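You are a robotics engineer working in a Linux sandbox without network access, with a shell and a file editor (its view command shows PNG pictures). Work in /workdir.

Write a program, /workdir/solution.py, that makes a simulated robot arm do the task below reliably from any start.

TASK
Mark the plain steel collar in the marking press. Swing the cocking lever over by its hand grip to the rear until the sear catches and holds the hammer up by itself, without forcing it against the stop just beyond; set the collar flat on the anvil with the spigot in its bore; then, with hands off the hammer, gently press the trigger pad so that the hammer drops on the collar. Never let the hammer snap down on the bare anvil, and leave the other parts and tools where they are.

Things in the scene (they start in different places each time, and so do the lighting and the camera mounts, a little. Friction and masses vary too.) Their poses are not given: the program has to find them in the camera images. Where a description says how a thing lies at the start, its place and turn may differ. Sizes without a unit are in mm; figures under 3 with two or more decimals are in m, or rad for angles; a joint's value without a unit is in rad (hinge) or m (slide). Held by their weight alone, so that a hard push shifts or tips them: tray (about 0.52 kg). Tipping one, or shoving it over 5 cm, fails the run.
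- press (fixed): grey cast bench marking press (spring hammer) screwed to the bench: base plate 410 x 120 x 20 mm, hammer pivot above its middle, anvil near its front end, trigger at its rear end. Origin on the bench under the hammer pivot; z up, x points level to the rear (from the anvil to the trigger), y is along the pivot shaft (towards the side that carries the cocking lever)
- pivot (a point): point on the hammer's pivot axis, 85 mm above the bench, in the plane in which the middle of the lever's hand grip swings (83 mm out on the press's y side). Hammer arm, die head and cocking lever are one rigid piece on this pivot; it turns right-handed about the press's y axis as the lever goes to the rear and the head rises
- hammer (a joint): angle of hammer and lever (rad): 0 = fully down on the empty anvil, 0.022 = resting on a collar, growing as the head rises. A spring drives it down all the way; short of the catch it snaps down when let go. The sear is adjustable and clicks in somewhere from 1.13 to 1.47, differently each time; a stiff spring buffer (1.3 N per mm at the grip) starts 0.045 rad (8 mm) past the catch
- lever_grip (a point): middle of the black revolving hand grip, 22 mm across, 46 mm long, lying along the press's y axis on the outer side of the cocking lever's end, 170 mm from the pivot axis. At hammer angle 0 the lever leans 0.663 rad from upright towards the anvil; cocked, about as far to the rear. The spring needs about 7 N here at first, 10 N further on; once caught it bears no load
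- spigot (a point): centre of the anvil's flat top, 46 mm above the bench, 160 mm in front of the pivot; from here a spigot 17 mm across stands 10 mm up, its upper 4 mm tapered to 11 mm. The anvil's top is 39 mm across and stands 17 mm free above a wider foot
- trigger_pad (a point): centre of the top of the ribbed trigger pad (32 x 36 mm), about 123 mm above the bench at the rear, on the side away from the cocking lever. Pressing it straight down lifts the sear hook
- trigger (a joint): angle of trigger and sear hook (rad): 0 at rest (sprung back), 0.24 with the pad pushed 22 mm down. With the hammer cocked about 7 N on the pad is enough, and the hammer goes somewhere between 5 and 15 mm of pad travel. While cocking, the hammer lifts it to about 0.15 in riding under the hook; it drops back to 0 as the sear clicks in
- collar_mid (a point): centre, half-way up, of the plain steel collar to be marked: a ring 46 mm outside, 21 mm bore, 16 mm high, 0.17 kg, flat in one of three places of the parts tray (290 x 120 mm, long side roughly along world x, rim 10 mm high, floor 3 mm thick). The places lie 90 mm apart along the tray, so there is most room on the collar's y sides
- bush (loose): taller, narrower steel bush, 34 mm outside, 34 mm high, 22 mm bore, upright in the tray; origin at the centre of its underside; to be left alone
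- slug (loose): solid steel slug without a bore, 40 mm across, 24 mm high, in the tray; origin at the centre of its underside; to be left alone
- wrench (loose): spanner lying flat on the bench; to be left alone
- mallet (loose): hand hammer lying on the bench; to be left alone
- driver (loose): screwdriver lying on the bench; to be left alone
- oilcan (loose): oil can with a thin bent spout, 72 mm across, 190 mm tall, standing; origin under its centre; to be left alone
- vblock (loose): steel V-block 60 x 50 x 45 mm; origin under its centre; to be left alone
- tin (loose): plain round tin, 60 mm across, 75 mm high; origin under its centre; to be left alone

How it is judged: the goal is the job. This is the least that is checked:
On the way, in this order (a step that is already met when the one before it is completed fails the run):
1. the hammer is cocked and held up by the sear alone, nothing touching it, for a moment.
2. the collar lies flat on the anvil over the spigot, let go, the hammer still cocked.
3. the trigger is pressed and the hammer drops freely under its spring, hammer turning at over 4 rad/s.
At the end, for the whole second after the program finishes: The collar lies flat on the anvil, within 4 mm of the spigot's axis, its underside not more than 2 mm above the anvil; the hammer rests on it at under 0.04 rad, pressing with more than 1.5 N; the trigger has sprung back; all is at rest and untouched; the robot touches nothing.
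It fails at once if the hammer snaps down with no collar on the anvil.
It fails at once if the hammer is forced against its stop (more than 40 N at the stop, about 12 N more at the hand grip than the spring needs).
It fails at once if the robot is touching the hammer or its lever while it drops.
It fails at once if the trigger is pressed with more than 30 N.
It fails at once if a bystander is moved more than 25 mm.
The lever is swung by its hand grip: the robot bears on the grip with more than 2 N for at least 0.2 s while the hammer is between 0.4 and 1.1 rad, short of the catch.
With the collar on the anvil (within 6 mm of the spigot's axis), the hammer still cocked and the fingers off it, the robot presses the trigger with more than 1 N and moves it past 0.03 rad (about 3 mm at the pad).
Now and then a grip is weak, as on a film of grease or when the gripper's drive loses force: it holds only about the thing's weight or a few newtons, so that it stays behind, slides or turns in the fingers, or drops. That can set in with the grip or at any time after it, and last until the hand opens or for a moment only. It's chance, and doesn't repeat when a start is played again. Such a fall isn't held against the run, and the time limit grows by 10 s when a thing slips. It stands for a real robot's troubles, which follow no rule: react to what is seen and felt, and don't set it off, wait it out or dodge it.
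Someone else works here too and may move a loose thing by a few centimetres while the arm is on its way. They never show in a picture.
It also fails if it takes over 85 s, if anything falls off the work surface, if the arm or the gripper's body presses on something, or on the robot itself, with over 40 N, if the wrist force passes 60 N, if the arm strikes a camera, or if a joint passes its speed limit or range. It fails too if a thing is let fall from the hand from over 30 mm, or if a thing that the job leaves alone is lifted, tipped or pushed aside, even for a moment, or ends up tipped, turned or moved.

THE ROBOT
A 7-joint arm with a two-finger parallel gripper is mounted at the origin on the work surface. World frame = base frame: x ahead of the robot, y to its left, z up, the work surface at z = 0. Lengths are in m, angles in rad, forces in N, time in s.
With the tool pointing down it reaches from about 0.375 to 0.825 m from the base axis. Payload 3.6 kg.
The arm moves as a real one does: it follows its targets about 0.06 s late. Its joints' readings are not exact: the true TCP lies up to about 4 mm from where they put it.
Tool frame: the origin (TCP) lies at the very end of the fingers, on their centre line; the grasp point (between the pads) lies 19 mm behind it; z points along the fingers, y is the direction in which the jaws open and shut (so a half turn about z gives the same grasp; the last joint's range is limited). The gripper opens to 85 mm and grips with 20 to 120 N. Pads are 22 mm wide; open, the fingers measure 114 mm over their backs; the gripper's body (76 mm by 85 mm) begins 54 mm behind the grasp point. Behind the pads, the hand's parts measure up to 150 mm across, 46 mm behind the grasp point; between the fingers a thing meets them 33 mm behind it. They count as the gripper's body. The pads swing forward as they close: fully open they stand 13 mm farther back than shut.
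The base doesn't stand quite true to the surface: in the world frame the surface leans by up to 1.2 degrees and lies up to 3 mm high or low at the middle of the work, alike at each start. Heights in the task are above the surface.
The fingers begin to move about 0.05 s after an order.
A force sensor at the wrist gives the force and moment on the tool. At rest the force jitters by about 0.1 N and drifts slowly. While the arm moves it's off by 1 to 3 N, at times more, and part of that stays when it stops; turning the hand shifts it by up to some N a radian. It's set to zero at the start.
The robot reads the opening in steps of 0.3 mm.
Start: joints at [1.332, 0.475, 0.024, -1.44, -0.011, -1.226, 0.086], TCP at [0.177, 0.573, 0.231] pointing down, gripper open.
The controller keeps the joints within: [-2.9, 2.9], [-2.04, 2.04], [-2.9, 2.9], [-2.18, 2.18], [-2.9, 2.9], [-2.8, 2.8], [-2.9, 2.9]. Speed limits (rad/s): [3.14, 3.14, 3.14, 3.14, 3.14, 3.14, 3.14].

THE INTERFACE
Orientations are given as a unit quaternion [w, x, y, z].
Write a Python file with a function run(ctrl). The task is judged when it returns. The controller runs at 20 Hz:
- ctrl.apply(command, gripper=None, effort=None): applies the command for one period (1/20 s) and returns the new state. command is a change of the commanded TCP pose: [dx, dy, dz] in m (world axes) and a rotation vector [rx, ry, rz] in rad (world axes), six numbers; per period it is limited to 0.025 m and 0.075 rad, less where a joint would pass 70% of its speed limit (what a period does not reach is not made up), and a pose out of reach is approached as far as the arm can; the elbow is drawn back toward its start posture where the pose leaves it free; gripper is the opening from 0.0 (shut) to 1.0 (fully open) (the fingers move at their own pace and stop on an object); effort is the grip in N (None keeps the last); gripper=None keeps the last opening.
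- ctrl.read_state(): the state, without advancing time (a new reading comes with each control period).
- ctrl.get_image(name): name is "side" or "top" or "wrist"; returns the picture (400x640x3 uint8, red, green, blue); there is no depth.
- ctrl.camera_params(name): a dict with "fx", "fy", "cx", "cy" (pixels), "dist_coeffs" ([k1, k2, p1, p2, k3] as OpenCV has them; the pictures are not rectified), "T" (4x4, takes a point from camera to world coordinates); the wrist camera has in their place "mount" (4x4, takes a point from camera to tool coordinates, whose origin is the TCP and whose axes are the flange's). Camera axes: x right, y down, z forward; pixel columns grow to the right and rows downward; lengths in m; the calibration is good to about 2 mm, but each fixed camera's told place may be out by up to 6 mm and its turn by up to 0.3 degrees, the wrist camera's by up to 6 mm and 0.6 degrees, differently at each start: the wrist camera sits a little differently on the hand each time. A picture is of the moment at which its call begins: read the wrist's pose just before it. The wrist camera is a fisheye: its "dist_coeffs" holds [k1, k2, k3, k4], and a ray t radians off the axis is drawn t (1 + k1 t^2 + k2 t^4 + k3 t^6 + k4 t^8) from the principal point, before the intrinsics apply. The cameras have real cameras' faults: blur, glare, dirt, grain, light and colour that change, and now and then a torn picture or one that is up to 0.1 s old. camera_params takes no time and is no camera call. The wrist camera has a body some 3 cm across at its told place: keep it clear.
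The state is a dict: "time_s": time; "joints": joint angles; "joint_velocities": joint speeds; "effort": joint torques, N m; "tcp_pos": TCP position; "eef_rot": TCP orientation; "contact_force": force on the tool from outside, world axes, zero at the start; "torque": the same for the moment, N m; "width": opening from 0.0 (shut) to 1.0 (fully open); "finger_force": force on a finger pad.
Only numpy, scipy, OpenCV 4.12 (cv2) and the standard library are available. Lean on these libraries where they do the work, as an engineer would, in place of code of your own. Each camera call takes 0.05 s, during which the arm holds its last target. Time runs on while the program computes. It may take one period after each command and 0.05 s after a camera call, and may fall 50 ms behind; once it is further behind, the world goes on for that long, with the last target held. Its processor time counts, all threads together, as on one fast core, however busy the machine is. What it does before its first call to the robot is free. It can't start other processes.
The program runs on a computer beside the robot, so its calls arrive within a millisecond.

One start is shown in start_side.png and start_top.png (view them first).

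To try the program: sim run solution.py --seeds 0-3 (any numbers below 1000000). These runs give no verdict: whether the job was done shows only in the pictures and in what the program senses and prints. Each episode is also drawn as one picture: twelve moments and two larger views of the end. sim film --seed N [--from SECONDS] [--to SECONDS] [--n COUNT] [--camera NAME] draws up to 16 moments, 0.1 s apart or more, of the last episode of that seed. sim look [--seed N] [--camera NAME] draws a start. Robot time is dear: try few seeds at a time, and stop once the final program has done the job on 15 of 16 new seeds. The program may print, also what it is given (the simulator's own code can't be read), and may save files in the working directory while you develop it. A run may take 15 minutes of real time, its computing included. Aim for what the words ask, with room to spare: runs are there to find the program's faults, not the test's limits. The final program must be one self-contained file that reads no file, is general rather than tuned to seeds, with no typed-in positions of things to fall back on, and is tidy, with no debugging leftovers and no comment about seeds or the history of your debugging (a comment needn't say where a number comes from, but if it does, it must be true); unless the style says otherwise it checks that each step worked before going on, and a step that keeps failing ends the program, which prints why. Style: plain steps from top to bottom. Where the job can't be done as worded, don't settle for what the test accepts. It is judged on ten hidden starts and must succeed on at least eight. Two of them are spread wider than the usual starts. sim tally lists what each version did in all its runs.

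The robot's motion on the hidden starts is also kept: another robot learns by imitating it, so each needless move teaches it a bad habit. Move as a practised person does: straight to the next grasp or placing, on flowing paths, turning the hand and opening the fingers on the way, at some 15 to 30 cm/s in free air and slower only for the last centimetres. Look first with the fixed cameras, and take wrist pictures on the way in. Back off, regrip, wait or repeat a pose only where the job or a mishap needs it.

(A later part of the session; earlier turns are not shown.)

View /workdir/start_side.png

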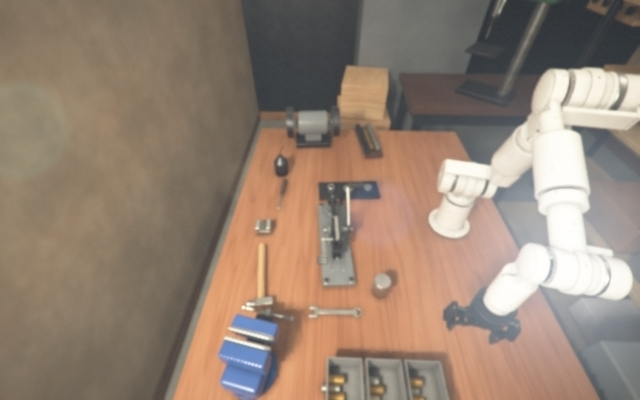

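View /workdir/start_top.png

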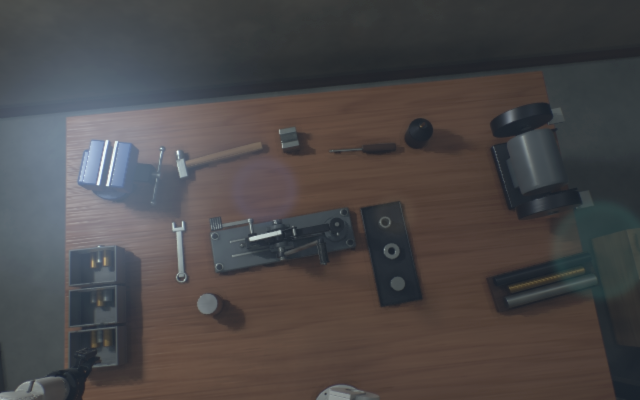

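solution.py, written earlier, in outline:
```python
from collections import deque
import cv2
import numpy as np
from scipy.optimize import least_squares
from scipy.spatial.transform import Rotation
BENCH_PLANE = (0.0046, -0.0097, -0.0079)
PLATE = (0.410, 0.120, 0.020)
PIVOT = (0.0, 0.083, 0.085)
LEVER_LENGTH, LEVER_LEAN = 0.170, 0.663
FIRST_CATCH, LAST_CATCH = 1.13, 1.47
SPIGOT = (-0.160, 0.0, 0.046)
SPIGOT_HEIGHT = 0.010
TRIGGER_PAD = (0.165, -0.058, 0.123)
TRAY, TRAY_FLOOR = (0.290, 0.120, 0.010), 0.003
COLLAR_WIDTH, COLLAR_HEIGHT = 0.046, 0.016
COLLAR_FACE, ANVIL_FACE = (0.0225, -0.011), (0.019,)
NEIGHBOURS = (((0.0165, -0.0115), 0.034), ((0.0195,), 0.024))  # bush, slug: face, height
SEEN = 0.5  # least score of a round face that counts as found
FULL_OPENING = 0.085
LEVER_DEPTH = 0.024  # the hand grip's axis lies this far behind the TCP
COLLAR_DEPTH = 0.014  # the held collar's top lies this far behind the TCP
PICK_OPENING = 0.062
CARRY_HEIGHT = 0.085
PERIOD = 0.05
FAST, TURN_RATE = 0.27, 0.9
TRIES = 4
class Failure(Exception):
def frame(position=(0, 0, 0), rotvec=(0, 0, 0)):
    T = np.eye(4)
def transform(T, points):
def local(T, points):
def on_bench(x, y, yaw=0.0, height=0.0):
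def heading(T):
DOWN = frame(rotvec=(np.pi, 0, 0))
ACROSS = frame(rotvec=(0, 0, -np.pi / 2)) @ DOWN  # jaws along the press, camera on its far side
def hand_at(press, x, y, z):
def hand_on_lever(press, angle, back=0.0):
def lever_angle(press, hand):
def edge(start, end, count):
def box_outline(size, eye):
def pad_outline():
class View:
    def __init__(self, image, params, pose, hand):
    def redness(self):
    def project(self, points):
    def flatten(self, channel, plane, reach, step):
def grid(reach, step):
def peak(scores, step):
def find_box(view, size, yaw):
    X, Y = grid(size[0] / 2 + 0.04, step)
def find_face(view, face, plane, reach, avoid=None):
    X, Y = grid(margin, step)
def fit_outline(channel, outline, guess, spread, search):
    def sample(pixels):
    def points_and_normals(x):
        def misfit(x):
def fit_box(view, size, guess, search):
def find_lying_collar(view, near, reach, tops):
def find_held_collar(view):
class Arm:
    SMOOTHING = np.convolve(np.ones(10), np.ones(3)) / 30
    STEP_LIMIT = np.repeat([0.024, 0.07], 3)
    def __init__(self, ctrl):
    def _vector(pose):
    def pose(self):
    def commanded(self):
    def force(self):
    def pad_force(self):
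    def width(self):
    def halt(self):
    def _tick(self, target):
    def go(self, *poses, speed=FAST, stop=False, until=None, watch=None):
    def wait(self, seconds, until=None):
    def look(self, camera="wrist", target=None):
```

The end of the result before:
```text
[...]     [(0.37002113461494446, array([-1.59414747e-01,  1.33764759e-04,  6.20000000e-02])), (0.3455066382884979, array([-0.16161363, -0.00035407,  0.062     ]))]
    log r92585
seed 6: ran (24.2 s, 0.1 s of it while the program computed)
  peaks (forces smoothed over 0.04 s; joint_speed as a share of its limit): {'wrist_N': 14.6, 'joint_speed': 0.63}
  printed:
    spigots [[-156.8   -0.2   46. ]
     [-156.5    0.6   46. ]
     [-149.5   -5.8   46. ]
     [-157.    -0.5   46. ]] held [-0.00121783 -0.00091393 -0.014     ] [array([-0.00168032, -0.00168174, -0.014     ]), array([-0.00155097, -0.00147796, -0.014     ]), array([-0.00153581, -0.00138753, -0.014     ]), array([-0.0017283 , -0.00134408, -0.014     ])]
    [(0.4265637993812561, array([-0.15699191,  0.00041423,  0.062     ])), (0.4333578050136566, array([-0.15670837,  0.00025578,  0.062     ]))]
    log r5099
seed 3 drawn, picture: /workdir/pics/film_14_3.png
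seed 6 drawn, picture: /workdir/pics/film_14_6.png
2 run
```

```bash
cd /workdir; cat > show.py <<'E'
import pickle,sys,cv2,numpy as np
out=[]
for n in sys.argv[2:]:
    o=pickle.load(open('d/%s.pkl'%n,'rb'))
    for p in o['pics']:
        if p[0]=='wrist' and any(p[3].startswith(t) for t in sys.argv[1].split(',')):
            im=cv2.resize(p[2][150:310,240:440,::-1],None,fx=2,fy=2,interpolation=cv2.INTER_CUBIC); cv2.putText(im,'%s %.1f %s'%(n,p[1]['time_s'],p[3]),(3,14),0,.5,(0,255,0)); out.append(im)
out+=[out[0]*0]*(-len(out)%5)
cv2.imwrite('a.png',np.vstack([np.hstack(out[i:i+5]) for i in range(0,len(out),5)]))
E
python3 show.py pick,place,run r92585 r5099; cat > lg.py <<'E'
import pickle,sys,numpy as np
import solution as S
np.set_printoptions(precision=1,suppress=True,linewidth=200)
o=pickle.load(open('d/%s.pkl'%sys.argv[1],'rb')); a,b=map(float,sys.argv[2:4]); L=o['log']
for l0,l in list(zip(L,L[1:]))[::int(sys.argv[4]) if len(sys.argv)>4 else 1]:
    if a<=l['time_s']<=b: print('%.2f'%l['time_s'],l['tag'][:8],S.local(o['press'],l['tcp_pos'])*1e3,'v%.0f'%(np.linalg.norm(l['tcp_pos']-l0['tcp_pos'])/(l['time_s']-l0['time_s'])*1e3),l['contact_force'],'%.1f w%.1f'%(2*l['finger_force'],l['width']*85))
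E
python3 lg.py r92585 0 30 2
```

View /workdir/a.png

View /workdir/pics/film_14_3.png

```text
0.28 r [450.5 362.7 231.8] v7 [-1.1  0.  -0.6] 0.0 w79.5
0.38 r [448.8 359.6 233. ] v53 [-0.4  1.  -1. ] 0.0 w65.9
0.48 r [439.6 354.3 233.7] v120 [-0.3 -0.7 -0.1] 0.0 w56.0
0.58 r [425.9 346.6 234.9] v169 [-1.   1.7  0. ] 0.0 w56.0
0.68 r [408.  337.2 236.4] v215 [-0.4  1.1 -0.3] 0.0 w56.0
0.78 r [385.8 325.8 238.4] v260 [-0.9  0.1 -1.9] 0.0 w56.0
0.88 r [360.8 314.  240.5] v280 [ 0.2  0.7 -0.5] 0.0 w56.0
0.98 r [337.2 301.9 242.5] v265 [ 0.3  0.2 -0.7] 0.0 w56.0
1.08 r [313.7 289.8 244.5] v265 [ 0.3 -1.2 -2.1] 0.0 w56.0
1.18 r [290.1 277.8 246.4] v265 [ 0.2 -1.1 -0.9] 0.0 w56.0
1.28 r [266.6 265.7 248.4] v265 [ 0.3 -0.6 -0.7] 0.0 w56.0
1.38 r [243.  253.6 250.4] v266 [-0.8 -0.9  0.7] 0.0 w56.0
1.48 r [219.8 241.  252.4] v265 [ 0.9 -0.7 -1.3] 0.0 w56.0
1.58 r [196.2 228.7 254.4] v267 [-1.  -1.4  0.5] 0.0 w56.0
1.68 r [172.5 216.5 256.3] v267 [ 1.5 -0.6  0.4] 0.0 w56.0
1.78 r [148.9 204.3 258.3] v267 [ 0.4 -0.7 -0.7] 0.0 w56.0
1.88 r [124.6 193.3 259.6] v267 [-0.1 -1.9 -2.3] 0.0 w56.0
1.98 r [100.4 182.3 262.1] v267 [ 0.8 -1.2 -0.2] 0.0 w56.0
2.08 r [ 77.  170.  264.5] v266 [-1.2 -0.7  0.3] 0.0 w56.0
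2.18 r [ 53.6 156.4 266.5] v274 [-0.3 -1.1 -1.1] 0.0 w56.0
2.28 r [ 30.  143.9 268.5] v267 [ 1.2 -0.9 -0.3] 0.0 w56.0
2.43 r [  2.3 129.3 271.7] v174 [-0.4  4.1  2.1] 0.0 w56.0
2.58 r [-35.5 115.2 272.4] v192 [-0.9 -1.6 -1.1] 0.0 w56.0
2.68 r [-61.9 103.9 272. ] v419 [ 3.  -1.6 -2.1] 0.0 w56.0
2.83 r [-77.9  97.8 271.8] v104 [-0.5  1.4  0.9] 0.0 w56.0
2.98 r [-101.5   91.9  268.8] v75 [ 4.8 15.9  2. ] 0.0 w56.0
3.13 r [-124.    89.8  263.7] v136 [-1.4 -1.8  1.4] 0.0 w56.0
3.23 r [-124.    85.5  257.6] v78 [ 0.6 -1.6 -0.6] 0.0 w56.0
3.33 r [-125.2   83.3  251.3] v72 [ 0.4 -3.2 -0.5] 0.0 w56.0
3.43 r [-119.5   83.1  243.1] v105 [-0.9 -1.5 -0. ] 0.0 w56.0
3.53 r [-113.4   83.2  234.4] v105 [-0.4 -1.  -0.5] 0.0 w56.0
3.63 r [-107.3   83.   225.9] v104 [ 0.3 -1.7 -0.9] 0.0 w56.0
3.73 r [-102.2   82.9  217.4] v97 [ 0.1 -1.3  0. ] 0.0 w56.0
3.83 r [-98.4  82.8 209.9] v79 [ 0.2 -0.9 -0.8] 0.0 w56.0
3.93 r [-95.7  82.7 204.1] v58 [ 0.3 -1.2 -0.4] 0.0 w56.0
4.03 r [-93.7  82.5 200.3] v39 [ 0.1 -1.7 -0.7] 0.0 w56.0
4.13 r [-92.5  82.4 198. ] v22 [ 0.1 -1.6 -0.7] 0.0 w56.0
4.23 r [-92.6  82.6 196.6] v13 [ 0.2 -1.4 -0.6] 0.0 w56.0
4.33 cock_ham [-92.9  82.8 195.7] v7 [-0.4 -1.9 -1.2] 0.0 w50.1
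4.43 cock_ham [-92.3  82.8 196.7] v18 [-0.3 -1.2 -0.5] 0.0 w35.5
4.53 cock_ham [-91.2  82.7 199.1] v31 [-0.4 -1.7 -1.2] 0.0 w33.9
4.63 cock_ham [-90.4  82.7 201.7] v26 [ 1.2 -5.4 -3.6] 5.1 w34.1
4.73 cock_ham [-88.2  82.6 205.4] v66 [  2.  -11.3  -5. ] 10.0 w34.1
4.83 cock_ham [-79.2  82.6 210.5] v110 [  0.8 -10.6  -4.9] 10.2 w34.1
4.93 cock_ham [-67.6  82.7 216. ] v133 [  0.4 -11.6  -3.9] 10.4 w34.1
5.03 cock_ham [-54.1  82.9 220.8] v148 [  3.1 -12.3  -3.4] 10.6 w34.1
5.13 cock_ham [-38.6  83.1 224.4] v163 [  7.1 -12.4  -1.8] 10.8 w34.1
5.23 cock_ham [-21.8  83.1 228.6] v177 [  3.  -14.1   0.3] 10.7 w34.1
5.33 cock_ham [ -5.1  83.2 230.4] v166 [  4.2 -12.    0.5] 10.9 w34.1
5.43 cock_ham [ 11.3  83.4 229.7] v164 [  5.2 -11.8   2.2] 10.9 w34.1
5.53 cock_ham [ 27.6  83.5 226.8] v166 [  3.7 -11.5   1.8] 10.8 w34.1
5.63 cock_ham [ 42.   83.6 222.9] v141 [  3.  -12.4   3.1] 11.7 w34.1
5.73 cock_ham [ 53.6  83.7 218.8] v117 [  1.5 -12.2   4.5] 11.9 w34.1
5.83 cock_ham [ 63.   83.7 214.8] v97 [  1.3 -11.3   3.2] 10.8 w34.1
5.93 cock_ham [ 69.8  83.8 211.5] v68 [  1.  -10.    4.2] 10.4 w34.1
6.03 cock_ham [ 74.2  83.8 209. ] v45 [  0.2 -10.5   4. ] 9.9 w34.1
6.13 cock_ham [ 77.7  83.8 206.8] v42 [  0.3 -10.2   3.8] 9.1 w34.1
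6.23 cock_ham [ 80.9  83.8 204.7] v38 [ -0.7 -10.9   4.8] 10.2 w34.1
6.33 cock_ham [ 84.4  83.8 202.2] v42 [ -0.4 -10.3   4. ] 10.6 w34.1
6.43 cock_ham [ 86.5  83.9 200.1] v32 [  0.8 -13.7   6. ] 14.6 w34.1
6.53 cock_ham [ 86.1  83.8 200. ] v13 [ -1.9 -14.4   7.3] 14.5 w34.1
6.63 cock_ham [ 86.   83.8 200.3] v7 [ -2.5 -13.    6.3] 13.9 w34.1
6.73 cock_ham [ 84.9  83.8 201.8] v23 [ -3.2 -11.6   5.1] 11.8 w34.1
6.83 cock_ham [ 82.9  83.8 203.7] v36 [-2.1 -9.8  3.4] 9.6 w34.1
6.93 cock_ham [ 78.6  83.8 206.8] v54 [ -1.9 -10.7   3.8] 9.5 w34.1
7.03 cock_ham [ 79.5  83.9 208. ] v20 [ 2.1 -5.9  1.5] 4.7 w34.1
7.13 cock_ham [ 79.   83.1 209.2] v19 [ 0.7 -1.6 -1.2] 0.0 w33.9
7.23 cock_ham [ 77.5  83.1 210.5] v19 [ 0.4 -2.  -0.5] 0.0 w39.7
7.33 cock_ham [ 76.9  83.8 212. ] v22 [-0.7 -1.9 -0.3] 0.0 w54.4
7.43 cock_ham [ 76.9  83.9 216.7] v63 [ 0.1 -1.6 -1.2] 0.0 w61.9
7.53 cock_ham [ 79.2  82.9 225.2] v97 [ 1.3 -2.1 -0.7] 0.0 w61.9
7.63 go [ 83.5  82.7 235.8] v117 [ 0.4 -0.9 -0.6] 0.0 w61.9
7.73 go [ 87.   83.9 246.7] v113 [ 0.5 -1.7 -0. ] 0.0 w61.9
7.83 go [ 83.4  84.4 255.8] v121 [ 0.5 -1.9 -0.7] 0.0 w61.9
7.93 go [ 70.1  83.5 263.1] v167 [-0.8 -0.   0.9] 0.0 w61.9
8.03 go [ 50.2  83.7 266.1] v215 [-0.3 -1.2 -0. ] 0.0 w61.9
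8.13 go [ 24.6  84.1 266.5] v268 [-0.6 -2.3 -0.1] 0.0 w61.9
8.23 go [ -3.3  84.8 265.8] v279 [-1.  -0.9  0.4] 0.0 w61.9
8.33 go [-30.9  85.4 265. ] v275 [ 0.4 -1.6 -0.1] 0.0 w61.9
8.43 go [-58.2  86.1 264.2] v274 [ 0.3 -2.3  0.8] 0.0 w61.9
8.53 go [-85.6  86.7 263.2] v274 [ 0.1 -2.2 -0.3] 0.0 w61.9
8.63 go [-113.1   86.8  260.9] v276 [-0.2 -1.3  0.1] 0.0 w61.9
8.73 go [-141.1   86.6  258.3] v285 [ 0.1 -1.  -0.7] 0.0 w61.9
8.83 go [-169.3   86.6  251.8] v290 [-1.1 -1.9  0.2] 0.0 w61.9
8.93 go [-193.8   86.2  242.3] v266 [ 0.7 -2.4 -0.4] 0.0 w61.9
9.03 go [-218.2   84.4  231.8] v266 [ 1.  -0.3 -0.7] 0.0 w61.9
9.13 go [-242.6   81.5  221. ] v271 [ 0.1 -1.2 -1.6] 0.0 w61.9
9.23 go [-267.8   78.8  210.3] v275 [ 0.2 -0.9 -0.8] 0.0 w61.9
9.33 go [-292.6   75.9  199.5] v272 [-0.7 -2.7 -0.4] 0.0 w61.9
9.43 go [-317.3   72.9  188.7] v271 [-1.3 -1.4 -0.1] 0.0 w61.9
9.53 go [-342.    70.   177.9] v271 [-0.3 -1.9  0.7] 0.0 w61.9
9.68 pick_col [-370.9   68.3  165.4] v181 [-0.8 -0.8  0.7] 0.0 w61.9
9.78 pick_col [-395.1   59.2  150.1] v339 [-0.3 -1.1 -0.3] 0.0 w61.9
9.93 pick_col [-419.5   60.7  132.6] v144 [-4.3  0.6  4.2] 0.0 w61.9
10.03 pick_col [-425.7   50.5  109. ] v250 [-0.9 -0.7 -2.3] 0.0 w61.9
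10.23 pick_col [-439.2   46.    82.8] v328 [ 0.3 -8.6  0.4] 0.0 w61.9
10.38 pick_col [-436.1   46.5   59.6] v89 [-0.6 -1.1  2. ] 0.0 w61.9
10.48 pick_col [-435.8   48.    47.9] v126 [-0.9 -1.6 -1.3] 0.0 w61.9
10.58 pick_col [-433.    49.5   40.9] v67 [ 0.3 -1.4 -0.7] 0.0 w61.9
10.68 pick_col [-431.    50.3   35.1] v61 [-0.3 -1.8 -0.9] 0.0 w61.9
10.78 pick_col [-429.1   50.8   29.5] v59 [-0.6 -1.2 -0.6] 0.0 w61.9
10.88 pick_col [-427.3   50.9   23.8] v61 [-0.2 -1.3 -0.7] 0.0 w61.9
10.98 pick_col [-426.    50.7   17.9] v59 [ 0.3 -1.7 -0.6] 0.0 w61.9
11.08 pick_col [-425.9   50.8   12.7] v49 [ 0.1 -1.  -1. ] 0.0 w61.9
11.18 pick_col [-426.2   51.     8.8] v37 [ 0.3 -0.9 -0.5] 0.0 w61.9
11.28 pick_col [-426.5   51.1    6.1] v24 [-0.2 -1.6 -1. ] 0.0 w61.9
11.38 pick_col [-426.7   51.1    4.7] v11 [-0.  -1.3 -0.4] 0.0 w61.9
11.48 pick_col [-426.9   51.2    4.2] v4 [-0.4 -1.5 -0.7] 0.0 w61.9
11.58 pick_col [-427.    51.3    3.9] v4 [-0.3 -1.4 -0.5] 0.0 w56.3
11.68 pick_col [-427.5   50.9    3.9] v9 [ 0.4 -1.3  2.8] 46.1 w44.5
11.83 place_co [-427.4   50.9    3.8] v0 [ 0.3 -1.  10.5] 47.4 w44.5
11.93 place_co [-427.4   50.9    4.4] v9 [ 1.7 -1.8 -3.5] 45.5 w44.5
12.03 place_co [-426.6   52.4   10.1] v72 [ 0.3 -1.6 -3. ] 45.5 w44.5
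12.13 place_co [-425.9   54.3   20.2] v114 [ 0.5 -1.2 -2.3] 45.5 w44.5
12.23 place_co [-426.3   53.7   34.8] v155 [-0.1 -2.2 -1.9] 45.5 w44.5
12.33 place_co [-427.1   51.6   51. ] v163 [-0.3 -2.8 -1.3] 45.5 w44.5
12.43 place_co [-421.7   49.9   64.7] v148 [-0.4 -2.1 -2.1] 45.5 w44.5
12.53 place_co [-410.    45.7   75.1] v170 [-0.4 -3.1 -1.2] 45.5 w44.5
12.63 place_co [-393.3   39.5   81.8] v201 [ 0.4 -2.5 -1.3] 45.5 w44.5
12.73 place_co [-370.9   34.1   84.4] v243 [ 0.7 -1.1 -2. ] 45.5 w44.5
12.83 place_co [-345.    28.    84.8] v270 [-0.5 -2.3 -2.3] 45.5 w44.5
12.93 place_co [-319.    21.1   84.8] v267 [ 0.9 -0.1 -2.3] 45.5 w44.5
13.08 place_co [-289.7   14.1   85.1] v133 [-1.6 -7.3 -3. ] 45.6 w44.5
13.23 place_co [-251.4    3.7   85. ] v236 [-0.2 -5.3 -1.6] 46.1 w44.5
13.33 place_co [-238.2    3.4   85.3] v225 [-1.5 -6.3  0.3] 46.4 w44.5
13.48 place_co [-219.7   -0.1   84.6] v42 [ 0.4 -1.7 -2.3] 46.4 w44.5
13.63 place_co [-205.8    0.5   84.5] v103 [-0.  -2.1 -2.1] 46.4 w44.5
13.73 place_co [-196.5   -0.2   84.4] v91 [-0.3 -2.1 -2.1] 46.4 w44.5
13.83 place_co [-189.7    0.    83.7] v62 [ 0.5 -1.9 -1.7] 46.4 w44.5
13.93 place_co [-183.7    0.1   82.4] v61 [-0.4 -1.4 -1.9] 46.4 w44.5
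14.03 place_co [-178.    -0.3   81.1] v57 [-0.9 -1.  -1.8] 46.4 w44.5
14.13 place_co [-172.7   -0.7   78.2] v66 [-0.9 -1.2 -1.6] 46.4 w44.5
14.23 place_co [-167.6   -0.6   73.3] v70 [-0.1 -1.9 -2.4] 46.4 w44.5
14.33 place_co [-163.6   -0.6   68.4] v59 [ 0.4 -1.4 -1.8] 46.4 w44.5
14.43 place_co [-160.9   -0.6   64.3] v46 [ 0.3 -1.  -1.9] 46.4 w44.5
14.53 place_co [-159.5   -0.7   60.9] v35 [-0.2 -0.8 -1.9] 46.4 w44.5
14.63 place_co [-160.1   -0.6   57.8] v31 [-0.3 -1.6 -2.1] 46.4 w44.5
14.73 place_co [-161.    -0.5   54.9] v30 [-0.3 -1.2 -1.6] 46.4 w44.5
14.83 place_co [-162.3   -0.4   52.4] v27 [-0.4 -1.8 -1.7] 46.4 w44.5
14.93 place_co [-162.2   -0.4   50.5] v18 [-0.4 -1.3 -1.9] 46.4 w44.5
15.03 place_co [-162.1   -0.5   49.3] v11 [-0.4 -1.7 -2.3] 46.4 w44.5
15.13 place_co [-162.2   -0.5   48.6] v6 [-0.2 -1.2 -1.9] 46.4 w44.5
15.23 place_co [-162.1   -0.5   48.4] v1 [-0.2 -1.7 -1.9] 46.4 w44.5
15.33 place_co [-162.2   -0.6   48.4] v3 [ 0.2 -1.6 -0.1] 0.0 w50.4
15.43 place_co [-162.5   -0.6   48.4] v4 [ 0.2 -1.8 -0.2] 0.0 w57.9
15.53 go [-163.1   -0.6   48.4] v6 [ 0.2 -2.4 -0.5] 0.0 w57.9
15.63 go [-162.4   -0.7   48.3] v6 [ 0.6 -1.4 -0.2] 0.0 w57.9
15.73 go [-161.7    0.9   49.6] v30 [ 0.9 -1.8 -0.8] 0.0 w57.9
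15.88 go [-160.9    3.3   58.1] v103 [-4.3 -1.6  0.1] 0.0 w57.9
16.03 go [-160.9   -4.1   71.2] v87 [-0.9 -2.1 -4.2] 0.0 w57.9
16.13 go [-161.7  -12.3   84.7] v183 [-0.2 -1.7 -0.5] 0.0 w57.9
16.23 go [-163.1  -21.4   95.6] v143 [ 1.1 -1.7  0.1] 0.0 w44.8
16.33 go [-166.8  -34.   108.4] v192 [ 0.2 -2.  -0.4] 0.0 w29.9
16.43 go [-170.1  -48.9  119.9] v192 [-0.9 -1.4 -0.1] 0.0 w14.9
16.53 go [-167.3  -63.7  130.8] v194 [-0.1 -1.4 -0.6] 0.0 w0.8
16.63 go [-156.1  -77.4  140.3] v199 [-0.7 -2.2  0.5] 0.0 w0.0
16.73 go [-138.9  -87.1  148.1] v218 [ 0.9 -2.4 -0.2] 0.0 w0.0
16.83 go [-117.4  -92.8  153.4] v234 [ 1.7 -0.7 -1.4] 0.0 w0.0
16.93 go [-92.3 -94.7 156.3] v260 [-0.1  0.   0.3] 0.0 w0.0
17.03 go [-65.3 -94.8 158.1] v272 [-0.1 -1.2  0.8] 0.0 w0.0
17.13 go [-38.4 -94.8 159.8] v269 [ 0.3 -1.4 -1.2] 0.0 w0.0
17.23 go [-11.7 -94.7 161.5] v267 [ 0.2 -2.4 -1.6] 0.0 w0.0
17.33 go [ 14.8 -93.9 162.8] v265 [ 0.5 -2.4 -0.9] 0.0 w0.0
17.43 go [ 41.  -91.5 163.6] v263 [-0.1 -1.7 -1.3] 0.0 w0.0
17.53 go [ 67.  -87.3 163.6] v263 [-0.3 -2.2 -1. ] 0.0 w0.0
17.63 go [ 92.7 -81.4 163. ] v264 [ 0.3 -1.6 -0.4] 0.0 w0.0
17.73 go [117.3 -73.4 161.4] v257 [ 1.2 -1.1 -0.3] 0.0 w0.0
17.83 go [141.3 -65.5 158.8] v253 [-2.1  2.7 -0.3] 0.0 w0.0
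17.93 go [154.1 -62.4 154.2] v113 [ 0.3 -0.9 -0.2] 0.0 w0.0
18.03 go [161.  -59.8 147.4] v96 [-0.1 -1.8  0.1] 0.0 w0.0
18.13 go [163.4 -58.4 140. ] v75 [ 0.1 -1.9  0.1] 0.0 w0.0
18.23 go [163.2 -58.1 133.4] v63 [ 0.6 -1.7 -0.2] 0.0 w0.0
18.33 go [162.8 -58.1 128.2] v49 [ 0.2 -0.9  0.2] 0.0 w0.0
18.43 go [162.4 -58.2 124.1] v38 [-0.1 -1.5 -0.1] 0.0 w0.0
18.53 go [162.3 -58.3 122.3] v9 [-0.2 -0.5  7.7] 7.6 w0.0
18.63 go [162.4 -58.3 119.8] v28 [-0.6  0.1  7.4] 7.6 w-0.0
18.73 go [162.6 -58.3 116.8] v30 [-0.5  0.3  6.4] 7.0 w-0.0
18.83 go [162.7 -58.3 113.7] v31 [-0.4 -0.2  6.1] 6.3 w-0.0
18.93 go [162.5 -58.4 110. ] v43 [ 0.2 -1.6 -0.4] 0.0 w-0.0
19.03 go [162.2 -58.4 107.7] v18 [-0.1 -1.6  2.5] 2.5 w-0.0
19.13 go [162.1 -58.4 106.2] v14 [ 0.1 -1.7  2.2] 2.6 w0.0
19.23 go [162.  -58.4 105.2] v9 [-0.3 -1.8  2.4] 2.6 w-0.0
19.33 go [162.  -58.4 104.8] v2 [-0.1 -1.8  2.7] 2.6 w0.0
19.43 go [162.  -58.4 104.8] v0 [ 0.  -2.   2.9] 2.6 w0.0
19.53 go [162.  -58.4 104.8] v0 [-0.  -1.8  2.8] 2.6 w0.0
19.63 go [161.9 -58.1 104.9] v7 [ 3.1 -0.1  2. ] 2.8 w-0.0
19.73 go [162.  -57.3 109.5] v64 [ 2.6 -1.   1.8] 2.4 w-0.0
19.83 go [162.  -57.4 118.6] v96 [ 1.7 -2.9  1.4] 1.9 w0.0
19.93 go [161.4 -57.8 129.1] v109 [-0.8 -2.5 -0.3] 0.0 w0.0
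20.03 go [163.3 -57.9 140.7] v117 [-0.7 -1.3 -0.1] 0.0 w0.0
20.13 go [165.2 -57.6 150.2] v88 [-0.1 -1.6 -0.5] 0.0 w0.0
20.23 go [166.5 -57.2 156.7] v60 [-0.4 -1.3 -0.4] 0.0 w0.0
20.33 go [167.7 -56.7 160.7] v37 [-0.4 -1.3 -0.4] 0.0 w0.0
20.43 go [168.7 -56.3 162.5] v16 [ 0.1 -1.6 -0.6] 0.0 w0.0
```

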